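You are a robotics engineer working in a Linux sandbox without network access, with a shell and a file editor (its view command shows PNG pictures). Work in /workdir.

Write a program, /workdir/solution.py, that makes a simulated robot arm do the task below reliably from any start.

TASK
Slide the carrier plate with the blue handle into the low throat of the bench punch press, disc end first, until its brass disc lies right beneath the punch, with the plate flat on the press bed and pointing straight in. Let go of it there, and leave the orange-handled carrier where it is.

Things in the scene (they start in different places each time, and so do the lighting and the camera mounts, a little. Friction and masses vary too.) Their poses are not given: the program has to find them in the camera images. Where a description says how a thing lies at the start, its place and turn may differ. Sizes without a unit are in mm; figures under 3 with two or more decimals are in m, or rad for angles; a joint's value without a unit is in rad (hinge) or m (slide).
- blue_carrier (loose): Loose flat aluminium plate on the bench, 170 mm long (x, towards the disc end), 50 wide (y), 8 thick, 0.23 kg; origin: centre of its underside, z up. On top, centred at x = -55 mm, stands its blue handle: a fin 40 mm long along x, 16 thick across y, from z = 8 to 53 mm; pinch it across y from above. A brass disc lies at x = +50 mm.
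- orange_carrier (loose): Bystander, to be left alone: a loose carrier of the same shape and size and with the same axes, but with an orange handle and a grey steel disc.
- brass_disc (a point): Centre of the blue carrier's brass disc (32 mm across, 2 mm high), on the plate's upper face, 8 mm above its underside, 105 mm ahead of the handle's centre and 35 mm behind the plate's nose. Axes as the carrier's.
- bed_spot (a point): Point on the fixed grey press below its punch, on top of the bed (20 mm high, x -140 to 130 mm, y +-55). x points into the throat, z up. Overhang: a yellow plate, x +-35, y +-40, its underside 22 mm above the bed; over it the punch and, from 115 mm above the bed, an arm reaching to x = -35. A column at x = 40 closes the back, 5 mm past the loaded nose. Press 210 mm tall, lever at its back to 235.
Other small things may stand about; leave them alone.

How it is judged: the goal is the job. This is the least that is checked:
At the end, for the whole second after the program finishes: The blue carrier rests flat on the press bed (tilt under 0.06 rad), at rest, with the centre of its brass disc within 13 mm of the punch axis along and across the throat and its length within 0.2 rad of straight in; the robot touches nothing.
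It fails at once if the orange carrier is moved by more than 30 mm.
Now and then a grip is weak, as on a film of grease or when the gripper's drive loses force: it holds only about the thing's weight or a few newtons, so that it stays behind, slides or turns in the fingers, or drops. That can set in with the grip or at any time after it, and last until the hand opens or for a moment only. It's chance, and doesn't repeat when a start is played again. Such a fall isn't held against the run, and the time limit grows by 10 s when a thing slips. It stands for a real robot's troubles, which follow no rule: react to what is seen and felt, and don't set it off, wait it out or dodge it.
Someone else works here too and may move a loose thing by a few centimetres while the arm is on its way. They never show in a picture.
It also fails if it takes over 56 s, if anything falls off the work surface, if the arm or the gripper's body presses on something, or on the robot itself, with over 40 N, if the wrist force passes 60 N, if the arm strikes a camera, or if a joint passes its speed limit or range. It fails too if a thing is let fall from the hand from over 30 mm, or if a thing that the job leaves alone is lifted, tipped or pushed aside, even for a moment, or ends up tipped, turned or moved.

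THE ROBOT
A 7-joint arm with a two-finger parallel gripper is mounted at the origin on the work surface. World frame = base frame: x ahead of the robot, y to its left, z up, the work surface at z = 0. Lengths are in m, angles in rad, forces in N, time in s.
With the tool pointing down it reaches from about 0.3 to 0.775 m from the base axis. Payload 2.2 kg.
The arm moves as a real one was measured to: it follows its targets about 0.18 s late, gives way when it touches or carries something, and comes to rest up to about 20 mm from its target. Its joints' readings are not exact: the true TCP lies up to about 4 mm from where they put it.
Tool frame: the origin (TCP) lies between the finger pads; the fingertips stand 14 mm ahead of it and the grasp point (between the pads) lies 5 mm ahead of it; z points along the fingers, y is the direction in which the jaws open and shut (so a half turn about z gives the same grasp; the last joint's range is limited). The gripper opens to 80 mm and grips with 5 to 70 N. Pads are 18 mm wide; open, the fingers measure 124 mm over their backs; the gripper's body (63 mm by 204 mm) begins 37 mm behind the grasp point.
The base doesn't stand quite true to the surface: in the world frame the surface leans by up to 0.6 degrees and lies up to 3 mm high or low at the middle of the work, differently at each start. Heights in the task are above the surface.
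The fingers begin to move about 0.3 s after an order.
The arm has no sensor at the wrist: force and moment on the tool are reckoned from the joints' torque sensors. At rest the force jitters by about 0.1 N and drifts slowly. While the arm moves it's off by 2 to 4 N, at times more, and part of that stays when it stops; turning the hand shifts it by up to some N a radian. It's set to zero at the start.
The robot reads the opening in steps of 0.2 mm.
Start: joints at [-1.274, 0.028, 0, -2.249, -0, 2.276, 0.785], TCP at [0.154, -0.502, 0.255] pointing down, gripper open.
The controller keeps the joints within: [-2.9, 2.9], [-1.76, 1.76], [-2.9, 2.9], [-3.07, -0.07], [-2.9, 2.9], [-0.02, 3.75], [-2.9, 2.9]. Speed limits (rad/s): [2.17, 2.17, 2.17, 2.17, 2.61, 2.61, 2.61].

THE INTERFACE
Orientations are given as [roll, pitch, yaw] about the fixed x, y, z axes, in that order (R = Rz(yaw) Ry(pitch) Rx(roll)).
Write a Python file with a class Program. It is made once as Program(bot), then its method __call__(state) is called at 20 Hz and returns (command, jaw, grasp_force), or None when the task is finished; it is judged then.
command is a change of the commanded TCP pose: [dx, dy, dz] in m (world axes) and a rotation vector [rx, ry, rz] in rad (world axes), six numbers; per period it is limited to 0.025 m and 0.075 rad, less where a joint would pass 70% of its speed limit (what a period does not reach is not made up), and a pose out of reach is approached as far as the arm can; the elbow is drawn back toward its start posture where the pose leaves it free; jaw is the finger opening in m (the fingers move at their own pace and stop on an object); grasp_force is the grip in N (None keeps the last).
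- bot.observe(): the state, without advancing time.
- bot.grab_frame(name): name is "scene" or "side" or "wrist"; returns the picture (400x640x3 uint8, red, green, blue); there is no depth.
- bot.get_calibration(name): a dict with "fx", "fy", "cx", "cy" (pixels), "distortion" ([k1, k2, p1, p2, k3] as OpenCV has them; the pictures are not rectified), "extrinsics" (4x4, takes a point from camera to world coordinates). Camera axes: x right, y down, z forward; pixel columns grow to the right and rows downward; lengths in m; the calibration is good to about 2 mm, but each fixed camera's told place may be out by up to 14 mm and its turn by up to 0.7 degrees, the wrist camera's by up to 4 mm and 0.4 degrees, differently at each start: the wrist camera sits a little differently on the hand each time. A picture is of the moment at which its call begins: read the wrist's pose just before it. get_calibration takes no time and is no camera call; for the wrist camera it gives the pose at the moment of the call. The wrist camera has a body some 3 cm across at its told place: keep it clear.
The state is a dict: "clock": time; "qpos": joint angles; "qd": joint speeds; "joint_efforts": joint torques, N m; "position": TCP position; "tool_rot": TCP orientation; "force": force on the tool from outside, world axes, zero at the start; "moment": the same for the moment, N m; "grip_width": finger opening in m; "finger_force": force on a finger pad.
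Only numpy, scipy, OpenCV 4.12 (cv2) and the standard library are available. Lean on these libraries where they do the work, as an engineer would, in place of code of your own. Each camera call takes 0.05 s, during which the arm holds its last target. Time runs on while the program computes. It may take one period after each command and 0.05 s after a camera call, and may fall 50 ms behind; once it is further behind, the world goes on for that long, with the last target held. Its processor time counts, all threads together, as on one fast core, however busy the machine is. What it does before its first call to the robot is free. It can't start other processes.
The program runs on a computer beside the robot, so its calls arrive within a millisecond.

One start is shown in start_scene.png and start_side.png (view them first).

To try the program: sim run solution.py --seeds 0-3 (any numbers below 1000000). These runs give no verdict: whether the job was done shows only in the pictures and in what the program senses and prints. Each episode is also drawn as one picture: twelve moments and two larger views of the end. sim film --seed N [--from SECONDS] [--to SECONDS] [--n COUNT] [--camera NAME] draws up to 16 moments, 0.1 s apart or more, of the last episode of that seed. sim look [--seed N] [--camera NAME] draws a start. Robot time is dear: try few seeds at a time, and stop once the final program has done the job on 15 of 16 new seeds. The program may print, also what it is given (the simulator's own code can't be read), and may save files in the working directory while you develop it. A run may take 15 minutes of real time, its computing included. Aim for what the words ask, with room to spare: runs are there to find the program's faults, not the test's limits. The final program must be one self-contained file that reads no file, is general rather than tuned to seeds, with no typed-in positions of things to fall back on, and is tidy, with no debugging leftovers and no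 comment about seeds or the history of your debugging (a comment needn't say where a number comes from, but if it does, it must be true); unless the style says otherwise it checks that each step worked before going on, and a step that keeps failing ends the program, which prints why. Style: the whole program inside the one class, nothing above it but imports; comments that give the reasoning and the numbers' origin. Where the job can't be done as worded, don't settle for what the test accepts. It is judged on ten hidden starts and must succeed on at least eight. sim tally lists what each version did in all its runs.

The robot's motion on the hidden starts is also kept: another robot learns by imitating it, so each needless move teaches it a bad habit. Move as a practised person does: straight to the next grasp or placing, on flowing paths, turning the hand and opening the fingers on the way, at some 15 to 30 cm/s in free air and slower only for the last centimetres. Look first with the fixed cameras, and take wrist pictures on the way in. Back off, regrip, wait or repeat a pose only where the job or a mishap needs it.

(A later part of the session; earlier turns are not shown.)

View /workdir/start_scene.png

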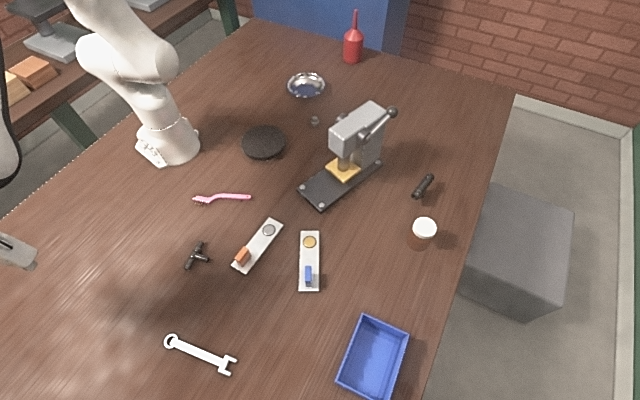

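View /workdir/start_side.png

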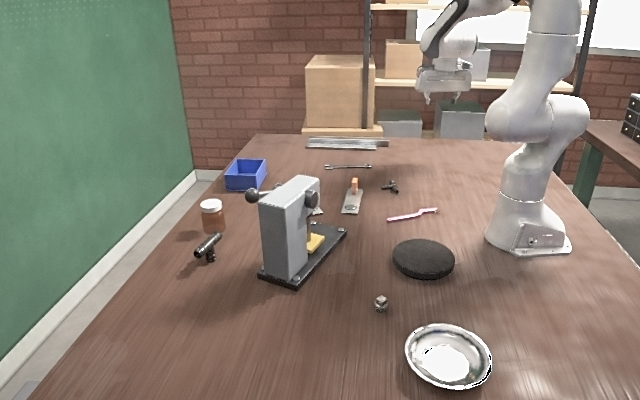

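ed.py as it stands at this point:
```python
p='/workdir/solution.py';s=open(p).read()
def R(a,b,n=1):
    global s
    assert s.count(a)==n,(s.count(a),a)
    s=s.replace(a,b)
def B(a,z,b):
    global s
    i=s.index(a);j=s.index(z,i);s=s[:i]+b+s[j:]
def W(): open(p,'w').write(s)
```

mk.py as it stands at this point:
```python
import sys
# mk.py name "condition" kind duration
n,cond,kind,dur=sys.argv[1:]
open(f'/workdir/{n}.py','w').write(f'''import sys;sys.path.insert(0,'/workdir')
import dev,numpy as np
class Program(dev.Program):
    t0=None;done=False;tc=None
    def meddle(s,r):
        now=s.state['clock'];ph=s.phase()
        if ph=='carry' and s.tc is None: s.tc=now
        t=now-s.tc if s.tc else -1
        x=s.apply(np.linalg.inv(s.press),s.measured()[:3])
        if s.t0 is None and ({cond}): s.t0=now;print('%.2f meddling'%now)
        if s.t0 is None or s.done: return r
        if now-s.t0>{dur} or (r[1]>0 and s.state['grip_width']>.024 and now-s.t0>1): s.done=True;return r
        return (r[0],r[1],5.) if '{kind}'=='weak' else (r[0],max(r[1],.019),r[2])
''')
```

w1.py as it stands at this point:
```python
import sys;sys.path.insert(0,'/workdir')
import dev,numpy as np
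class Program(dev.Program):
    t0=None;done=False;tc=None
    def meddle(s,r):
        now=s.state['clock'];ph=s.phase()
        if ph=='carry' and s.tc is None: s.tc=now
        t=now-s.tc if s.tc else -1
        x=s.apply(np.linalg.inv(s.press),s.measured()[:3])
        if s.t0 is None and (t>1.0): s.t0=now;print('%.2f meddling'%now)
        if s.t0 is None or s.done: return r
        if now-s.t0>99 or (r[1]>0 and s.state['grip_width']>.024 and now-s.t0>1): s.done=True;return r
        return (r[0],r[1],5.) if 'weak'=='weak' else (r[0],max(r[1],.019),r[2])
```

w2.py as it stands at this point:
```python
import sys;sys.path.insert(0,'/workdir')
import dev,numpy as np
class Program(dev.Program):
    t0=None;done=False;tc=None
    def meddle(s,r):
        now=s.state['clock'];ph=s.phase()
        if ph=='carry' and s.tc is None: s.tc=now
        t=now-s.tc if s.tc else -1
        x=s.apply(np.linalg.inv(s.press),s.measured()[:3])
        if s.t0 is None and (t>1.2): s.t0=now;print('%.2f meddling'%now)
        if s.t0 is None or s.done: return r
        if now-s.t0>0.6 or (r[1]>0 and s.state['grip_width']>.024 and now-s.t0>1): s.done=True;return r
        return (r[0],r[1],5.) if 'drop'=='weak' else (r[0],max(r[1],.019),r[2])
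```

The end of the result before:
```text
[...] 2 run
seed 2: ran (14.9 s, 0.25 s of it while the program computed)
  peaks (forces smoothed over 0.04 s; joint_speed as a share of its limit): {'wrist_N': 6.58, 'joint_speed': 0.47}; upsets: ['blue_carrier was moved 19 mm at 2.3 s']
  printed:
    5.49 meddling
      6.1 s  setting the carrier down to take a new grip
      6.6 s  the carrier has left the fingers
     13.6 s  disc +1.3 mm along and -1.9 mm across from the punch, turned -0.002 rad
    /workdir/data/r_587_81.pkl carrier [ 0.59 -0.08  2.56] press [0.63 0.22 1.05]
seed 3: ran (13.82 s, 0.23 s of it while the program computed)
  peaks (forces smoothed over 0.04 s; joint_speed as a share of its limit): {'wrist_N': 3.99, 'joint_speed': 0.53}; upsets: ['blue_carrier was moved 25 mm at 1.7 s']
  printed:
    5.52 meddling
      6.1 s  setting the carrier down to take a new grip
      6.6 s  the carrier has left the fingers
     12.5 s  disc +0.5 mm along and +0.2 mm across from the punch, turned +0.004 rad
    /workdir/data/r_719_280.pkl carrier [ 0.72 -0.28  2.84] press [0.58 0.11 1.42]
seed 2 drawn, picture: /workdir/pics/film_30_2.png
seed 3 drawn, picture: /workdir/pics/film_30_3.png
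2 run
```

```bash
cd /workdir; python3 show.py 652_215 lfp 3.3 11 | cut -c1-165; cp m.png m2.png; echo; python3 show.py 566_169 lfp 3.4 8| cut -c1-165
```

View /workdir/m2.png

View /workdir/m.png

```text
3.35 grasp [ 654 -223   48    0  -20  292] aim [ 0  0 -4  0  0  0] err [-2 -3 15  1 -2 -1] bias [ 7 -6  3  0  0  2] F [-8 -3  2] 56 0 [ 0.17 -0.18  2.03  0.78]
3.50 grasp [ 654 -223   45    0  -20  292] aim [ 0  0 -1  0  0  0] err [-1 -3  6  1 -1  0] bias [ 7 -5  4  0  0  2] F [-10  -1   2] 56 0 [ 0.16 -0.18  2.05  0.77]
3.65 grasp [ 654 -223   44    0  -20  292] aim [0 0 0 0 0 0] err [ 0 -4  2  1 -1  0] bias [ 7 -3  4  0  0  2] F [-10  -2   1] 54 0 [ 0.16 -0.18  2.06  0.77]
3.80 grasp [ 654 -223   44    0  -20  292] aim [0 0 0 0 0 0] err [ 0 -3  2  1 -1  0] bias [ 6 -2  3 -1  0  2] F [-10  -2   1] 40 0 [ 0.15 -0.17  2.07  0.77]
3.95 grasp [ 654 -223   44    0  -20  292] aim [0 0 0 0 0 0] err [ 1 -2  1  1  0  0] bias [ 6 -2  2 -1  0  2] F [-10  -2   1] 25 0 [ 0.14 -0.16  2.07  0.76]
4.15 carry [ 654 -223   63    0  -20  292] aim [ 0  0 57  0  0  0] err [  1  -1 -18   1   0   0] bias [ 5 -2  2 -1  0  2] F [-11  -1   4] 16 59 [ 0.13 -0.15  2.07  0
4.35 carry [ 654 -223   90    0  -20  292] aim [ 0  0 32  0  0  0] err [  3  -2 -40   0   0   0] bias [ 4 -1  4 -1  0  2] F [-11  -2  -4] 16 14 [ 0.12 -0.14  2.07  0
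4.50 carry [ 644 -220  104    0  -20  286] aim [-308  102   17    0    0 -183] err [ 16  -7 -40   0   1   6] bias [ 0  0 13 -1 -1  2] F [-9 -4 -2] 14 1 [ 0.11 -0.13 
4.70 recov [ 642 -219  104    0  -20  285] aim [ 2 -1  0  0  0  1] err [17 -6 -4 -1  1  5] bias [ 0  0 13 -1 -1  2] F [-9 -2  1] 0 0 [ 0.1  -0.1   2.01  0.75]
4.85 recov [ 643 -219  104    0  -20  286] aim [1 0 0 0 0 0] err [ 9 -5 11 -1  1  3] bias [ 0  0 13 -1 -1  2] F [-8 -3  0] 0 0 [ 0.1  -0.08  2.01  0.75]
5.00 recov [ 644 -220  104    0  -20  286] aim [0 0 0 0 0 0] err [ 5 -4 10 -1  1  3] bias [ 0  0 13 -1 -1  2] F [-9 -2  0] 7 0 [ 0.09 -0.08  2.01  0.75]
5.15 recov [ 644 -220  104    0  -20  286] aim [0 0 0 0 0 0] err [ 3 -3  8  0  0  3] bias [ 0  0 13 -1 -1  2] F [-9 -3  1] 21 0 [ 0.09 -0.08  2.01  0.75]
5.35 grasp [ 653 -226   84    0  -20  292] aim [  3  -2 -30   0   0   2] err [-6  4 28  0  0 -3] bias [ 0  1  0 -1  0 -1] F [-8 -3  2] 41 0 [ 0.08 -0.07  2.01  0.75]
5.55 grasp [ 655 -228   63    0  -20  293] aim [  0   0 -19   0   0   0] err [-10   6  32   0  -1  -4] bias [ 5 -1 -2 -1  0  1] F [-8 -2  2] 55 0 [ 0.07 -0.07  2.03 
5.75 grasp [ 656 -227   48    0  -20  294] aim [ 0  0 -6  0  0  0] err [-7  3 17 -1 -1 -2] bias [ 9 -4  1  0  1  2] F [-8 -3  2] 56 0 [ 0.06 -0.07  2.06  0.72]
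5.90 grasp [ 656 -227   44    0  -20  294] aim [ 0  0 -2  0  0  0] err [-2  0  6 -1  0  0] bias [ 8 -3  4  0  1  2] F [-8 -2  1] 56 0 [ 0.06 -0.07  2.06  0.7 ]
6.05 grasp [ 656 -227   43    0  -20  294] aim [0 0 0 0 0 0] err [ 0 -1  1  0  0  0] bias [ 7 -2  4  0  1  2] F [-9 -2  1] 56 0 [ 0.05 -0.07  2.07  0.7 ]
6.20 grasp [ 656 -227   43    0  -20  294] aim [0 0 0 0 0 0] err [1 0 2 0 0 0] bias [ 6 -2  3  0  1  2] F [-8 -2  1] 50 0 [ 0.05 -0.07  2.07  0.7 ]
6.35 grasp [ 656 -227   43    0  -20  294] aim [0 0 0 0 0 0] err [2 0 2 0 0 0] bias [ 5 -2  2  0  1  1] F [-8 -2  0] 35 0 [ 0.05 -0.07  2.07  0.7 ]
6.50 grasp [ 656 -227   43    0  -20  294] aim [0 0 0 0 0 0] err [ 1 -1  2  0  0  0] bias [ 5 -2  1 -1  1  1] F [-8 -2  1] 20 0 [ 0.04 -0.07  2.07  0.7 ]
6.65 grasp [ 656 -227   43    0  -20  294] aim [0 0 0 0 0 0] err [ 1 -1  2  1  0  0] bias [ 5 -1  1 -1  1  1] F [-8 -1  1] 16 5 [ 0.04 -0.07  2.07  0.7 ]
6.80 grasp [ 656 -227   43    0  -20  294] aim [0 0 0 0 0 0] err [ 1 -1  2  1  0  0] bias [ 4 -1  0 -1  1  1] F [-8 -1  1] 16 5 [ 0.04 -0.07  2.07  0.7 ]
6.95 grasp [ 656 -227   43    0  -20  294] aim [0 0 0 0 0 0] err [ 1 -1  1  0  0  0] bias [ 4  0  0 -1  1  1] F [-9 -1  1] 16 5 [ 0.04 -0.07  2.07  0.7 ]
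7.10 grasp [ 656 -227   43    0  -20  294] aim [0 0 0 0 0 0] err [ 1 -1  1  0  0  0] bias [ 3  0  0 -1  1  2] F [-9 -1  1] 16 5 [ 0.04 -0.07  2.07  0.7 ]
7.30 carry [ 656 -227   69    0  -20  294] aim [ 0  0 49  0  0  0] err [  1  -1 -26   0   0   0] bias [ 3  0  0 -1  1  2] F [-8 -1  1] 16 5 [ 0.03 -0.06  2.07  0.7 ]
7.50 carry [ 654 -226   94    0  -20  293] aim [-325  103   26    0    0 -192] err [  6  -3 -41   0   1   1] bias [ 1  1  7 -1  0  2] F [-8 -1 -2] 16 5 [ 0.03 -0.06 
7.70 recov [ 643 -222  103    0  -20  286] aim [ 3 -1  0  0  0  2] err [ 20  -6 -22   0   1   7] bias [-2  2 11 -1 -1  2] F [-6 -1 -2] 2 0 [ 0.03 -0.05  2.03  0.7 ]
7.85 recov [ 645 -223  103    0  -20  287] aim [1 0 0 0 0 1] err [12 -5  2 -1  1  4] bias [-2  2 11 -1 -1  2] F [-6 -2  1] 0 0 [ 0.02 -0.03  2.01  0.7 ]
8.00 recov [ 646 -223  103    0  -20  287] aim [0 0 0 0 0 0] err [ 5 -3  9 -1  1  3] bias [-2  2 11 -1 -1  2] F [-7 -2  0] 0 0 [ 0.02 -0.03  2.01  0.7 ]
8.15 recov [ 646 -223  103    0  -20  288] aim [0 0 0 0 0 0] err [ 2 -2  7 -1  0  3] bias [-2  2 11 -1 -1  2] F [-6 -2  1] 11 0 [ 0.02 -0.03  2.01  0.7 ]
8.35 grasp [ 650 -227   93    0  -20  291] aim [  5  -4 -20   0   0   4] err [-3  2 17 -1  0  0] bias [-1  2  5 -1  0  0] F [-7 -2  2] 31 0 [ 0.02 -0.03  2.01  0.7 ]
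8.50 grasp [ 654 -229   75    0  -20  293] aim [  1  -1 -31   0   0   1] err [-7  5 33 -1  0 -3] bias [ 0  2  0  0  0 -1] F [-6 -2  3] 46 0 [ 0.02 -0.03  2.01  0.7 ]
8.70 grasp [ 655 -230   56    0  -20  294] aim [  0   0 -13   0   0   0] err [-9  6 28 -1 -1 -4] bias [ 6 -2 -2  0  0  1] F [-9 -2  2] 56 0 [ 0.02 -0.03  2.04  0.7 ]
8.90 grasp [ 655 -229   45    0  -20  294] aim [ 0  0 -3  0  0  0] err [-5  4 11 -1  0 -2] bias [ 8 -4  2  0  1  2] F [-9 -2  1] 56 0 [ 0.01 -0.03  2.07  0.68]
9.05 grasp [ 655 -229   43    0  -20  294] aim [ 0  0 -1  0  0  0] err [-2  1  2 -1  0 -1] bias [ 7 -4  5  1  1  2] F [-10  -3   1] 56 0 [ 0.01 -0.03  2.07  0.67]
9.20 grasp [ 655 -229   43    0  -20  294] aim [0 0 0 0 0 0] err [ 0  0  1 -1  0  0] bias [ 6 -3  4  1  1  2] F [-11  -3   2] 56 0 [ 0.01 -0.03  2.07  0.67]
9.35 grasp [ 655 -229   43    0  -20  294] aim [0 0 0 0 0 0] err [1 0 2 0 0 0] bias [ 5 -3  2  1  0  2] F [-10  -3   2] 45 0 [ 0.01 -0.03  2.07  0.67]
9.50 grasp [ 655 -229   43    0  -20  294] aim [0 0 0 0 0 0] err [1 1 2 0 0 0] bias [ 4 -3  2  1  0  2] F [-10  -3   1] 30 0 [ 0.   -0.03  2.07  0.67]
9.70 carry [ 655 -229   55    0  -20  294] aim [ 0  0 65  0  0  0] err [  1   0 -10   0   0   0] bias [ 4 -3  1  1  0  2] F [-10  -3   5] 16 60 [ 0.   -0.03  2.07  0
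9.85 carry [ 655 -229   76    0  -20  294] aim [ 0  0 43  0  0  0] err [  1   0 -32   0   0   0] bias [ 3 -3  0  1  0  2] F [-10  -4  -1] 16 60 [ 0.   -0.03  2.07  0
10.05 carry [ 650 -228   99    0  -20  291] aim [-321  106   21    0    0 -189] err [ 10  -3 -44   0   1   3] bias [ 1 -2 12  1 -1  2] F [-11  -3  -4] 16 60 [ 0.   -
10.25 carry [ 620 -217  113    0  -20  273] aim [-275  115    6    0    0 -171] err [ 40 -16 -27   0   1  21] bias [-3  0 15  1 -1  2] F [-8 -3 -3] 16 60 [-0.   -0.0
10.45 carry [ 587 -200  118    0  -20  252] aim [-224  117    1    0    0 -150] err [ 54 -26  -5   1   0  30] bias [-7  3  8  0 -1  1] F [-6 -1 -2] 16 60 [-0.01  0. 
10.60 carry [ 565 -186  119    0  -20  236] aim [-179  122    0    0    0 -133] err [ 50 -29   0   0  -1  32] bias [-13   5   7   0   0  -1] F [-5 -2  0] 16 60 [-0.0
10.80 carry [ 538 -165  119    0  -20  214] aim [-131  115    0    0    0 -112] err [ 41 -29  -6   1  -1  30] bias [-11   4  12   0   0  -1] F [-5  0 -1] 16 60 [-0.0
11.00 carry [ 515 -141  119    0  -20  192] aim [-90 101   0   0   0 -90] err [ 31 -30  -5   1  -1  28] bias [-9  3 14 -1  0  0] F [-3  1 -4] 16 60 [-0.05  0.17  2.2
7 4.05 grasp car [ 652.9 -225.6   43.3    0.3   -0.   290.1] q0.66 [ 1.3  2.1 -1.9 -0.6 20.3 -2.3]
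8 4.30 carry car [ 654.  -226.1   45.1    0.2    0.3  290.1] q0.34 [ 1.3  1.9 -1.9 -0.7 20.3 -2.3]
8 4.30 carry car [ 653.5 -225.8   43.3    0.2   -1.1  290.1] q0.65 [ 1.5  1.8 -3.9 -0.7 18.9 -2.3]
9 4.55 carry car [ 658.3 -227.9   69.2   -0.     0.4  289.8] q0.18 [ 1.5  1.8 -3.9 -0.6 18.9 -2.2]
9 4.55 carry car [ 649.9 -225.6   53.2   -0.     3.   289.8] q0.36 [  7.1   1.4 -21.3  -0.7  21.5  -2.3]
9 4.55 carry car [ 652.2 -226.6   65.2    0.   -12.7  289.7] q0.29 [ 6.9  1.9 -9.  -0.6  5.8 -2.2]
10 5.20 grasp car [ 655.9 -228.2   44.2    0.    -0.   293.8] q0.69 [-23.2   3.7 -64.7   1.4  19.7   5. ]
10 5.20 grasp car [ 655.9 -227.6   43.1    2.2   -0.5  293.7] q0.69 [-23.3   3.1 -65.8   3.5  19.2   4.8]
11 5.45 grasp car [ 655.8 -228.1   43.9    0.1    0.   293.7] q0.69 [-23.5   3.4 -59.9   1.2  20.3   5. ]
11 5.45 grasp car [ 655.8 -227.5   43.     2.1   -0.5  293.6] q0.68 [-23.6   2.9 -60.8   3.2  19.8   4.8]
12 5.70 grasp car [ 656.2 -227.2   43.9    0.     0.   293.8] q0.68 [-15.    1.8 -25.9   1.   20.7   2.9]
12 5.70 grasp car [ 656.2 -226.7   42.8    1.7   -1.   293.6] q0.76 [-15.1   1.4 -27.    2.7  19.7   2.7]
13 7.15 grasp car [ 655.3 -229.3   43.3    0.2   -0.   293.8] q0.65 [ 1.7  2.1 -0.4 -0.1 19.9  0.3]
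14 7.40 carry car [ 656.  -229.6   45.1    0.1    0.2  293.9] q0.45 [ 1.7  1.9 -0.4 -0.2 19.9  0.3]
14 7.40 carry car [ 655.4 -229.5   43.4    0.1   -1.3  293.9] q0.73 [ 2.   1.9 -2.3 -0.2 18.4  0.3]
15 7.65 carry car [ 660.2 -230.5   70.5    0.    -0.   293.7] q0.18 [ 2.   1.9 -2.3 -0.1 18.4  0.3]
15 7.65 carry car [ 659.8 -230.4   57.1    0.    16.7  293.7] q0.46 [ -0.1   1.9 -15.5  -0.2  35.1   0.3]
15 7.65 carry car [ 662.1 -231.    62.2    0.    18.4  293.7] q0.46 [ -1.4   1.9 -10.   -0.2  36.8   0.3]
16 8.30 grasp car [ 655.2 -230.9   44.1    0.1    0.   294.6] q0.67 [-21.9   4.8 -62.1   1.9  19.8   4.3]
16 8.30 grasp car [ 655.2 -230.3   42.9    2.2   -0.5  294.5] q0.68 [-22.    4.3 -63.3   4.   19.2   4.1]
17 8.55 grasp car [ 655.2 -230.7   43.9    0.1   -0.   294.6] q0.69 [-21.9   4.7 -57.1   1.9  20.1   4.2]
17 8.55 grasp car [ 655.2 -230.2   42.8    2.1   -0.7  294.4] q0.72 [-22.    4.2 -58.3   3.9  19.5   4. ]
18 8.80 grasp car [ 655.4 -229.7   43.5    0.2   -0.   294.7] q0.61 [-14.    3.5 -23.    1.8  20.5   3.5]
18 8.80 grasp car [ 655.4 -229.3   42.5    1.9   -1.3  294.4] q0.76 [-14.1   3.1 -24.    3.5  19.3   3.2]
19 9.65 grasp car [ 655.1 -230.8   43.1    0.2   -0.   293.4] q0.71 [ 1.   2.2 -1.1  0.3 19.9 -0.8]
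20 9.90 carry car [ 655.7 -231.3   44.4    0.4    0.2  293.4] q0.70 [ 0.9  2.  -1.1  0.3 19.9 -0.7]
20 9.90 carry car [ 655.8 -231.3   44.3    0.4   -0.3  293.4] q0.74 [ 0.8  2.  -1.2  0.3 19.4 -0.8]
21 10.15 carry car [ 660.  -233.4   67.     0.6    1.5  293.6] q0.69 [ 0.9  2.  -1.1  0.3 19.9 -0.8]
21 10.15 carry car [ 660.2 -233.4   66.9    0.6    0.7  293.6] q0.73 [ 0.8  2.  -1.2  0.3 19.1 -0.8]
22 10.40 carry car [ 648.2 -231.7  107.9    1.1    0.8  285.9] q0.70 [ 0.9  2.1 -1.1  0.3 19.9 -0.8]
22 10.40 carry car [ 648.1 -231.7  107.7    1.1    0.8  285.9] q0.74 [ 1.   2.1 -1.3  0.3 19.9 -0.8]
23 10.65 carry car [ 604.8 -211.2  117.     0.7   -1.1  260.9] q0.74 [ 0.9  2.1 -1.1  0.3 19.9 -0.8]
23 10.65 carry car [ 604.4 -211.   116.6    0.7    0.   260.9] q0.66 [ 1.2  2.1 -1.6  0.3 21.  -0.8]
24 10.90 carry car [ 559.2 -183.6  111.7    1.3   -0.7  232.6] q0.69 [ 1.   2.2 -1.1  0.3 19.9 -0.8]
24 10.90 carry car [ 558.8 -183.3  111.     1.3    0.   232.6] q0.69 [ 1.3  2.2 -1.9  0.3 20.7 -0.8]

3.48 grasp [ 559 -168   40    0  -20  173] aim [0 0 0 0 0 0] err [ 0 -1  2  0  0  0] bias [ 9 -1  2 -1  0 -2] F [-1  1  1] 54 0 [0.23 0.07 2.5  1.78]
3.62 grasp [ 559 -167   39    0  -20  173] aim [0 0 0 0 0 0] err [ 1 -1  2  0  0  0] bias [ 8 -1  1 -1  0 -2] F [0 1 0] 40 0 [0.22 0.07 2.5  1.78]
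3.77 grasp [ 559 -167   39    0  -20  173] aim [0 0 0 0 0 0] err [ 1 -1  1  0  0  0] bias [ 8 -1  0 -1  0 -2] F [-1  1  0] 25 0 [0.22 0.07 2.5  1.78]
3.98 carry [ 559 -167   59    0  -20  173] aim [ 0  0 57  0  0  0] err [  1  -1 -18   0   0  -1] bias [ 8 -1  0 -1 -1 -1] F [-1  1  2] 16 60 [0.21 0.08 2.5  1.78]
4.17 carry [ 559 -167   85    0  -20  173] aim [ 0  0 30  0  0  0] err [  3  -1 -42   0   0  -1] bias [ 6  0  4 -1 -1 -1] F [-1  2 -6] 16 60 [0.21 0.08 2.5  1.78]
4.33 carry [ 554 -150   99    0  -20  173] aim [-59 201  16   0   0  -4] err [ 11 -19 -44  -1   1  -1] bias [ 3  1 15  0 -1  0] F [-2  1 -7] 16 60 [0.21 0.09 2.49 1.
4.53 carry [ 540 -100  112    0  -20  172] aim [-41 152   4   0   0  -3] err [ 26 -63 -21  -1   0   1] bias [-2  2 14  0 -1 -1] F [ 0 -3 -6] 16 60 [0.21 0.11 2.42 1.
4.72 carry [529 -56 115   0 -20 171] aim [-27 109   1   0   0  -2] err [ 25 -60  -1   0  -1   2] bias [-7  5  8  0  0 -1] F [  1  -1 -10] 16 60 [0.23 0.15 2.42 1.82]
4.92 recov [522 -30 103   0 -20 170] aim [  3 -25 -47   0   0  -1] err [ 12 -29  11   1  -1   2] bias [-6 -1  8 -1  0 -2] F [ 0 -1 -4] 16 60 [0.26 0.17 2.47 1.9 ]
5.08 recov [523 -37  91   0 -20 170] aim [  3 -18 -16   0   0  -1] err [ 0  5 18  1  0  2] bias [-3 -5 12 -1  0 -2] F [ 0  1 -3] 16 5 [0.27 0.18 2.53 1.94]
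5.22 recov [524 -47  74   0 -20 169] aim [  1  -8 -31   0   0   0] err [-8 17 28  0  0  1] bias [ 0 -3  9 -1  0 -2] F [ 1  3 -1] 16 5 [0.26 0.19 2.56 1.95]
5.38 recov [525 -53  60   0 -20 169] aim [  0  -2 -16   0   0   0] err [-9 10 34  0  1 -1] bias [ 4  0  5 -1 -1 -1] F [0 1 1] 16 5 [0.24 0.19 2.58 1.95]
5.53 recov [525 -54  49   0 -20 169] aim [ 0 -1 -6  0  0  0] err [-10   3  28   0   1  -2] bias [ 7  0  1 -1 -1  0] F [-1  0  0] 16 5 [0.23 0.19 2.62 1.94]
5.67 recov [525 -55  45   0 -20 169] aim [ 0  0 -2  0  0  0] err [-7  2 13  1  0 -2] bias [ 9 -1  2 -2 -1  1] F [-2  0 -1] 16 5 [0.23 0.19 2.64 1.92]
5.83 recov [525 -55  44   0 -20 169] aim [0 0 0 0 0 0] err [-4  1  1  1  0 -1] bias [ 9 -2  4 -2 -1  1] F [-1 -1  1] 16 5 [0.23 0.19 2.66 1.91]
5.97 recov [525 -55  44   0 -20 169] aim [0 0 0 0 0 0] err [ 0  0  1  0  0 -1] bias [ 9 -2  4 -2 -1  1] F [-3  0 -2] 16 5 [0.22 0.19 2.66 1.91]
6.12 recov [525 -55  44   0 -20 169] aim [0 0 0 0 0 0] err [ 0  0  1  0  0 -1] bias [ 9 -2  4 -2 -1  1] F [-3  0 -2] 16 5 [0.22 0.19 2.66 1.91]
6.33 grasp [526 -53  41   0 -20 169] aim [ 0  1 -1  0  0  0] err [ 1 -2  5  0  0  0] bias [ 6 -1  3 -2 -1  1] F [-4  1 -1] 32 0 [0.22 0.19 2.66 1.91]
6.47 grasp [526 -53  40   0 -20 168] aim [0 0 0 0 0 0] err [ 1 -3  6  0  0  0] bias [ 4  0  2 -1 -1  1] F [-3  0 -1] 47 0 [0.22 0.19 2.66 1.9 ]
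6.62 grasp [526 -53  40   0 -20 168] aim [0 0 0 0 0 0] err [ 0 -2  5  0  0  0] bias [ 5  0  0 -1 -1  1] F [-2  0  0] 55 0 [0.22 0.19 2.66 1.9 ]
6.78 grasp [526 -53  40   0 -20 168] aim [0 0 0 0 0 0] err [-1  0  2  0  0  0] bias [ 5  0  0 -2 -1  0] F [-1  0  1] 54 0 [0.22 0.19 2.66 1.9 ]
6.92 grasp [526 -53  40   0 -20 168] aim [0 0 0 0 0 0] err [-1  0  1  0  0  0] bias [ 6  0  0 -2 -1  0] F [-1  0  0] 40 0 [0.22 0.2  2.66 1.9 ]
7.08 grasp [526 -53  40   0 -20 168] aim [0 0 0 0 0 0] err [-1  0  0  0  0  0] bias [ 6  0  1 -2 -1  0] F [-1  0  0] 25 0 [0.21 0.2  2.67 1.9 ]
7.28 carry [526 -53  59   0 -20 168] aim [ 0  0 55  0  0  0] err [ -1  -1 -19   0   0   0] bias [ 7  0  0 -2 -1  1] F [-1  0  2] 16 60 [0.21 0.2  2.67 1.9 ]
7.47 carry [526 -53  85   0 -20 168] aim [ 0  0 30  0  0  0] err [  1  -1 -41  -1   0   0] bias [ 6  1  4 -1 -1  1] F [-2  0 -5] 16 43 [0.21 0.2  2.66 1.9 ]
7.62 carry [523 -35  99   0 -20 169] aim [-19  88  15   0   0   2] err [  8 -19 -42  -1   0   0] bias [ 3  1 14 -1 -1  0] F [-1  0 -7] 16 60 [0.21 0.2  2.64 1.9 ]
7.83 carry [516  -2 112   0 -20 169] aim [-11  55   4   0   0   1] err [ 17 -44 -21  -1   0   1] bias [-1  1 14 -1 -1 -1] F [ 1 -2 -3] 16 60 [0.21 0.22 2.56 1.91]
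9 3.88 grasp car [ 561.8 -166.    39.4    0.4    0.   174.8] q0.65 [ 1.9 -1.8 -1.4  0.6 20.   2.1]
10 4.12 carry car [ 563.  -166.1   40.6    0.2    0.1  174.5] q0.64 [ 1.8 -1.9 -1.4  0.6 20.   2.1]
10 4.12 carry car [ 562.9 -165.3   40.3    0.2    5.7  174.5] q0.72 [ 2.6 -1.9 -1.9  0.6 25.6  2.1]
11 4.38 carry car [ 567.1 -166.9   61.6   -0.4    0.4  174.4] q0.69 [ 1.9 -1.9 -1.4  0.6 20.   2.1]
11 4.38 carry car [ 566.9 -165.6   60.9   -0.5    6.5  174.4] q0.77 [ 3.  -1.9 -2.4  0.6 26.   2.1]
12 4.62 carry car [ 565.  -143.7  103.9   -0.9   -0.2  175.3] q0.71 [ 1.9 -1.9 -1.4  0.6 20.   2.1]
12 4.62 carry car [ 564.6 -142.2  102.9   -0.9    6.1  175.2] q0.79 [ 3.2 -1.8 -2.8  0.6 26.3  2.1]
13 4.88 carry car [541.  -70.3 114.7   1.   -0.9 175. ] q0.40 [ 1.9 -1.8 -1.4  0.6 20.   2. ]
13 4.88 carry car [541.  -70.  111.5   1.   16.1 175.2] q0.71 [ 1.4 -1.9 -4.5  0.6 36.9  2.1]
14 6.28 grasp car [526.5 -52.7  39.8   0.3   0.  168.3] q0.58 [ 1.6 -0.6 -6.7  0.6 20.2  0.3]
15 7.17 grasp car [527.1 -52.4  39.7   0.3  -0.  169. ] q0.73 [ 0.6 -1.9 -0.5  0.4 20.   0.9]
16 7.42 carry car [528.6 -52.5  41.2  -0.1   0.1 169. ] q0.78 [ 0.5 -2.1 -0.5  0.3 20.   0.9]
16 7.42 carry car [528.8 -53.   41.   -0.    0.5 169. ] q0.88 [ 0.1 -2.1 -0.6  0.4 20.3  0.8]
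17 7.67 carry car [532.7 -52.5  63.9  -0.5   0.2 169.5] q0.47 [ 0.6 -2.  -0.5  0.4 20.   0.9]
17 7.67 carry car [532.9 -52.9  62.8  -0.5   5.9 169.5] q0.78 [-0.  -2.1 -1.5  0.4 25.8  0.9]
18 7.92 carry car [533.9 -32.1 103.6  -0.9   5.5 171. ] q0.76 [ 0.  -2.1 -1.5  0.4 25.8  0.9]
18 7.92 carry car [533.9 -31.7 103.4  -0.9   7.8 170.9] q0.76 [ 0.3 -2.1 -1.7  0.4 28.   0.9]
18 7.92 carry car [533.9 -31.8 103.4  -0.9   6.6 171. ] q0.76 [ 0.2 -2.1 -1.8  0.4 26.8  0.9]
```

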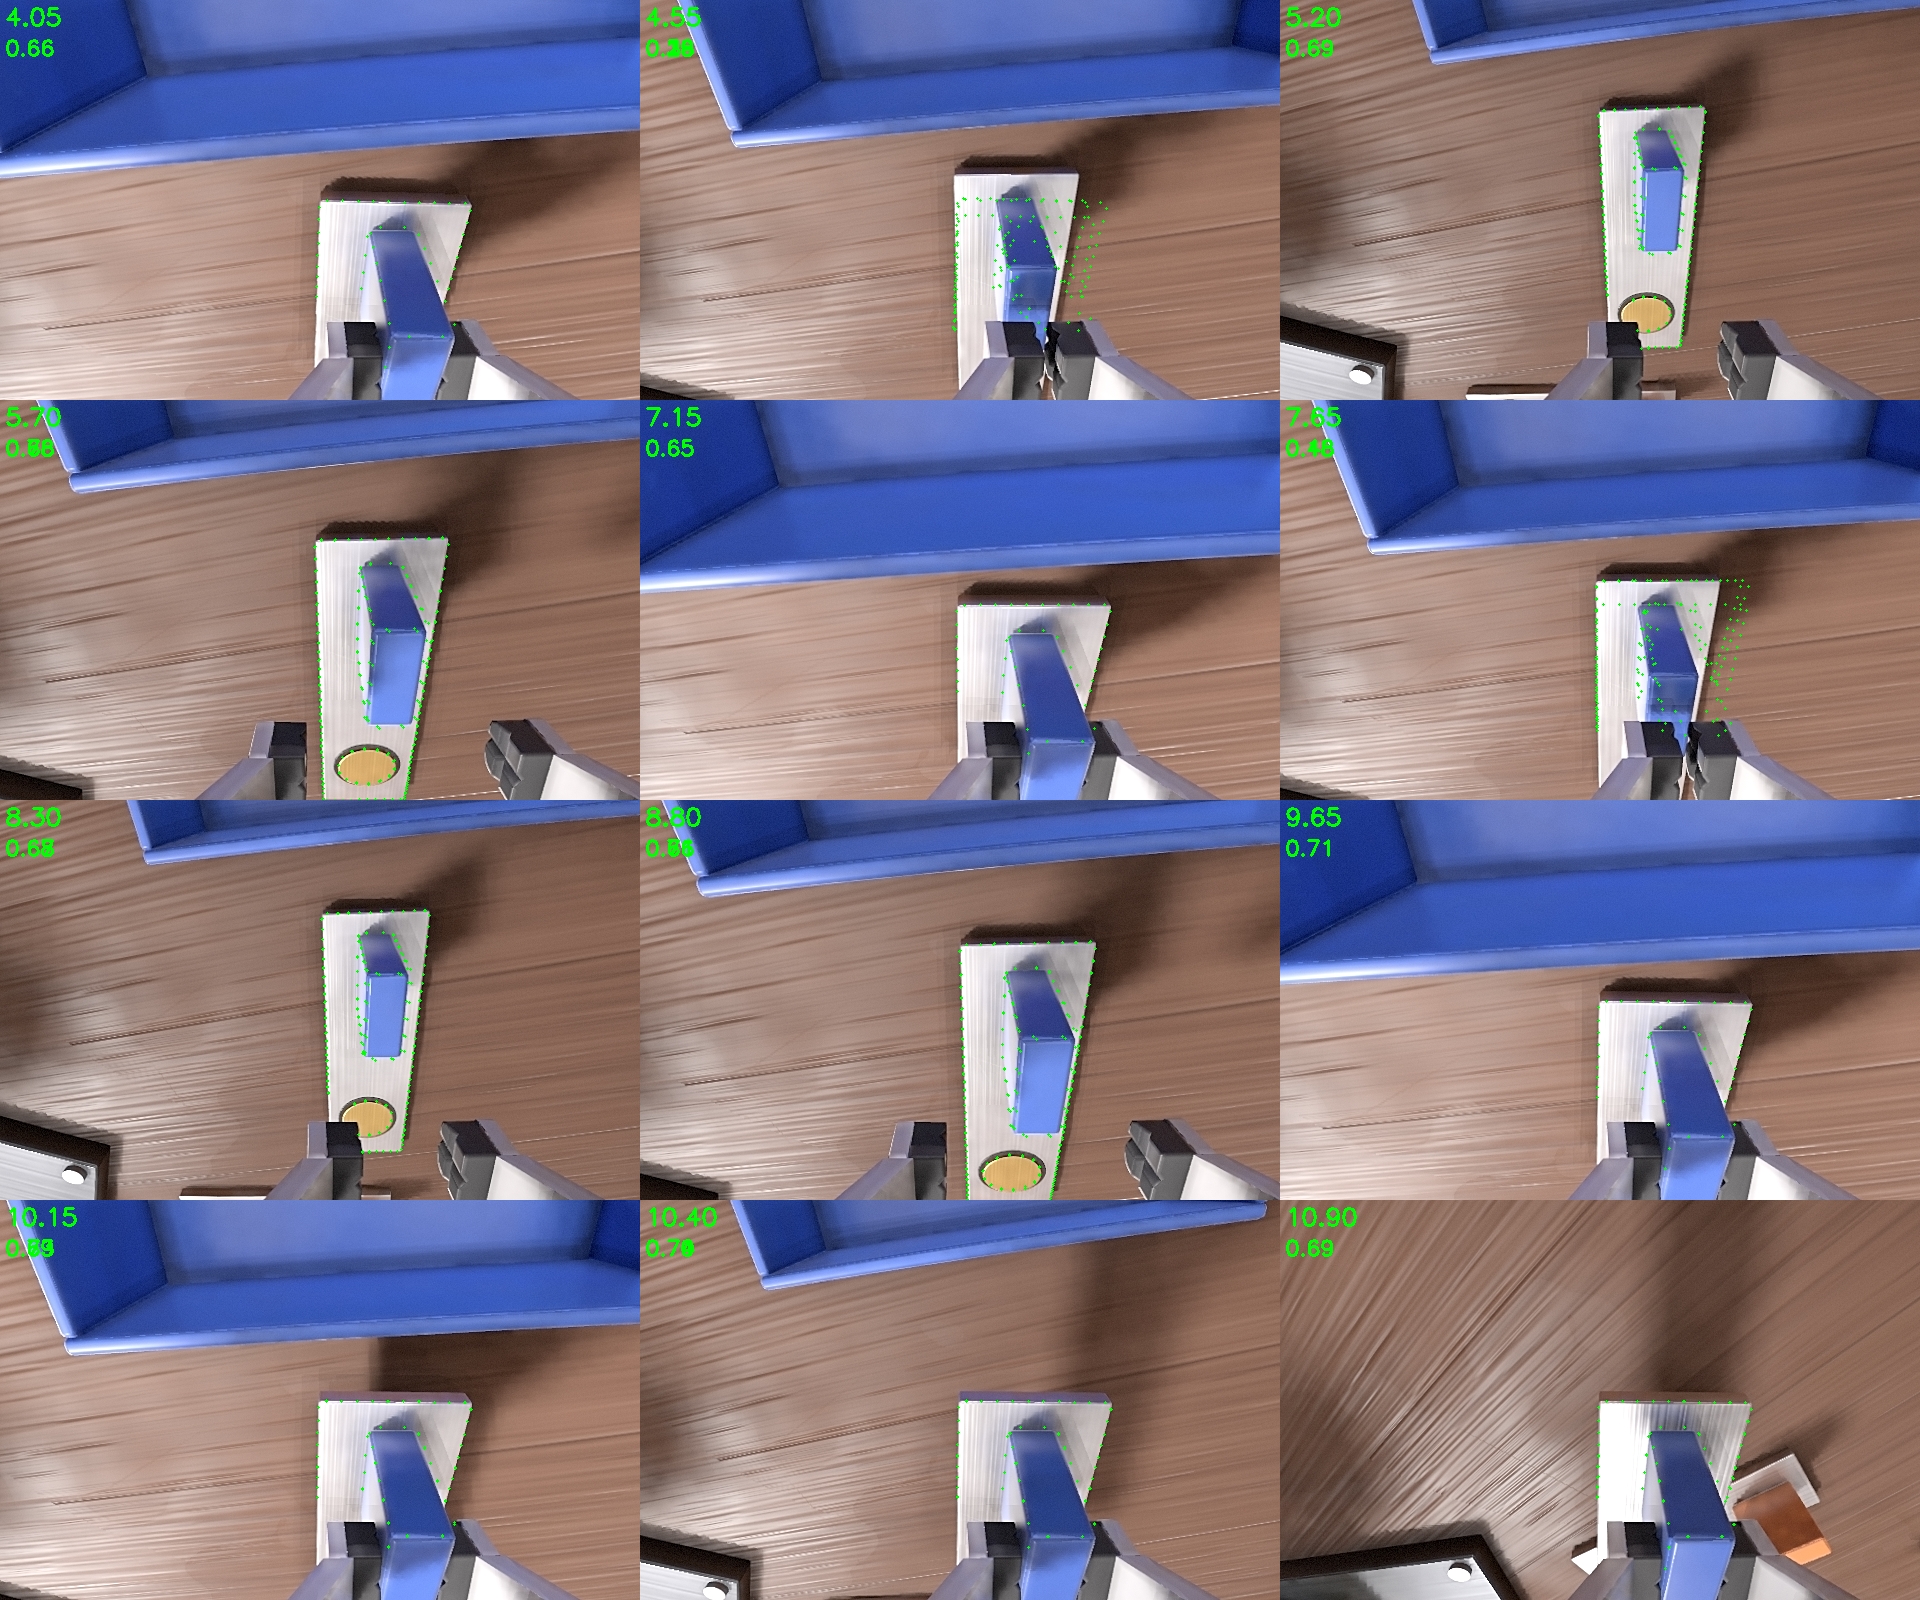

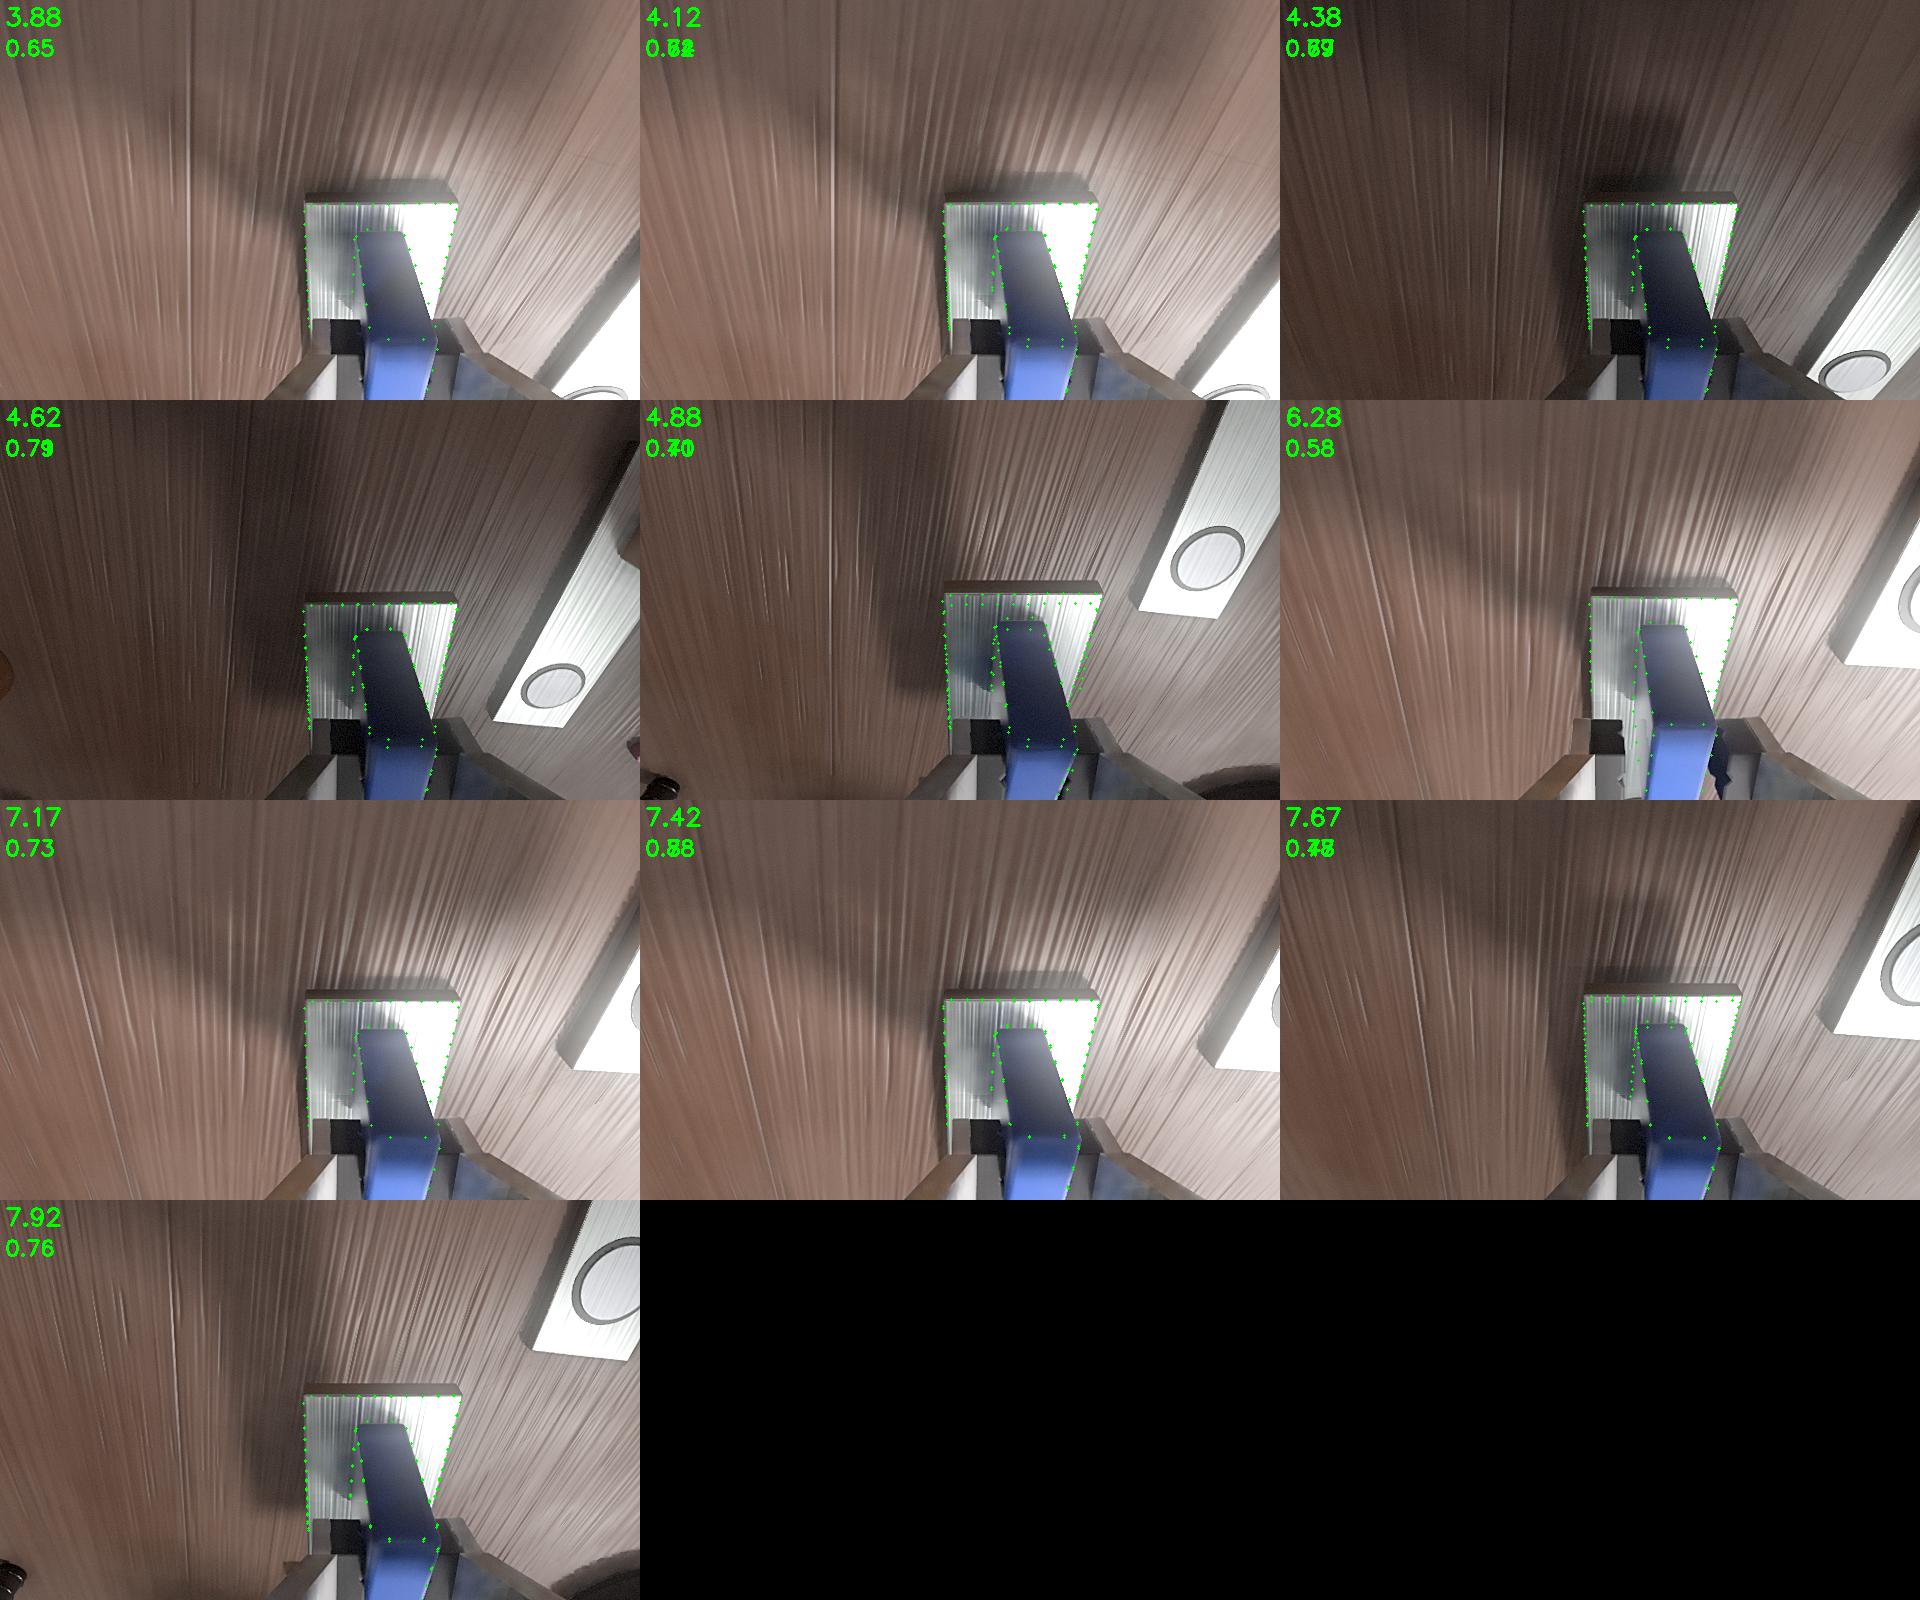

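```bash
cd /workdir; python3 - <<'E'
from ed import *
R('''            if closing_since is not None:
                if self.state["finger_force"] > 0.5 * self.GRIP or now - closing_since > 1.3:
                    break
''','''            gripped = self.state["finger_force"] > 2 and self.state["grip_width"] < 0.018
            if closing_since is not None and (gripped or now - closing_since > 1.3):
                break
''')
R("[-0.127, 0.043, 0.005]","[-0.1265, 0.043, 0.006]")
W()
E
python3 mk.py w1 "t>0 and x[0]>-.235 and abs(x[1])<.04" drop 0.6; python3 mk.py w2 "t>1.45" drop 0.6;python3 mk.py w3 "t>1.0" weak 99;python3 mk.py w4 "t>0 and x[0]>-.2 and abs(x[1])<.02" weak 99
sim run w1.py --seeds 4-5 | grep -v ' run$'; sim run w2.py --seeds 0; sim run w3.py --seeds 7; sim run w4.py --seeds 6
```

```text
seed 4: ran (14.22 s, 0.17 s of it while the program computed)
  peaks (forces smoothed over 0.04 s; joint_speed as a share of its limit): {'wrist_N': 11.68, 'joint_speed': 0.51}
  printed:
    6.33 meddling
      7.4 s  the carrier has left the fingers
     12.9 s  disc +0.4 mm along and -0.5 mm across from the punch, turned +0.004 rad
    /workdir/data/r_583_283.pkl carrier [ 0.58 -0.28  1.4 ] press [0.63 0.31 1.04]
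seed 5: ran (14.3 s, 0.2 s of it while the program computed)
  peaks (forces smoothed over 0.04 s; joint_speed as a share of its limit): {'wrist_N': 5.99, 'joint_speed': 0.46}
  printed:
    5.34 meddling
      6.4 s  the carrier has left the fingers
     12.9 s  disc +1.0 mm along and -1.0 mm across from the punch, turned -0.007 rad
    /workdir/data/r_473_360.pkl carrier [ 0.47 -0.36  1.17] press [0.57 0.15 1.19]
seed 4 drawn, picture: /workdir/pics/film_32_4.png
seed 5 drawn, picture: /workdir/pics/film_32_5.png
seed 0: ran (14.97 s, 0.37 s of it while the program computed)
  peaks (forces smoothed over 0.04 s; joint_speed as a share of its limit): {'wrist_N': 3.68, 'joint_speed': 0.52}
  printed:
    5.60 meddling
      6.2 s  setting the carrier down to take a new grip
      6.7 s  the carrier has left the fingers
     13.7 s  disc -2.1 mm along and -2.6 mm across from the punch, turned -0.002 rad
    /workdir/data/r_652_215.pkl carrier [ 0.65 -0.22  2.95] press [0.58 0.14 0.99]
seed 0 drawn, picture: /workdir/pics/film_33_0.png
1 run
seed 7: ran (16.32 s, 0.17 s of it while the program computed)
  peaks (forces smoothed over 0.04 s; joint_speed as a share of its limit): {'wrist_N': 2.88, 'joint_speed': 0.47}
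  printed:
    5.87 meddling
      6.1 s  setting the carrier down to take a new grip
     15.0 s  disc -1.1 mm along and -4.2 mm across from the punch, turned -0.010 rad
    /workdir/data/r_620_175.pkl carrier [ 0.62 -0.18 -1.39] press [0.5  0.28 1.15]
seed 7 drawn, picture: /workdir/pics/film_34_7.png
1 run
seed 6: ran (9.62 s, 0.17 s of it while the program computed)
  peaks (forces smoothed over 0.04 s; joint_speed as a share of its limit): {'wrist_N': 3.85, 'joint_speed': 0.56}
  printed:
    6.22 meddling
      8.3 s  disc -0.5 mm along and -1.7 mm across from the punch, turned +0.010 rad
    /workdir/data/r_423_149.pkl carrier [ 0.42 -0.15  0.37] press [0.55 0.28 1.26]
seed 6 drawn, picture: /workdir/pics/film_35_6.png
1 run
```

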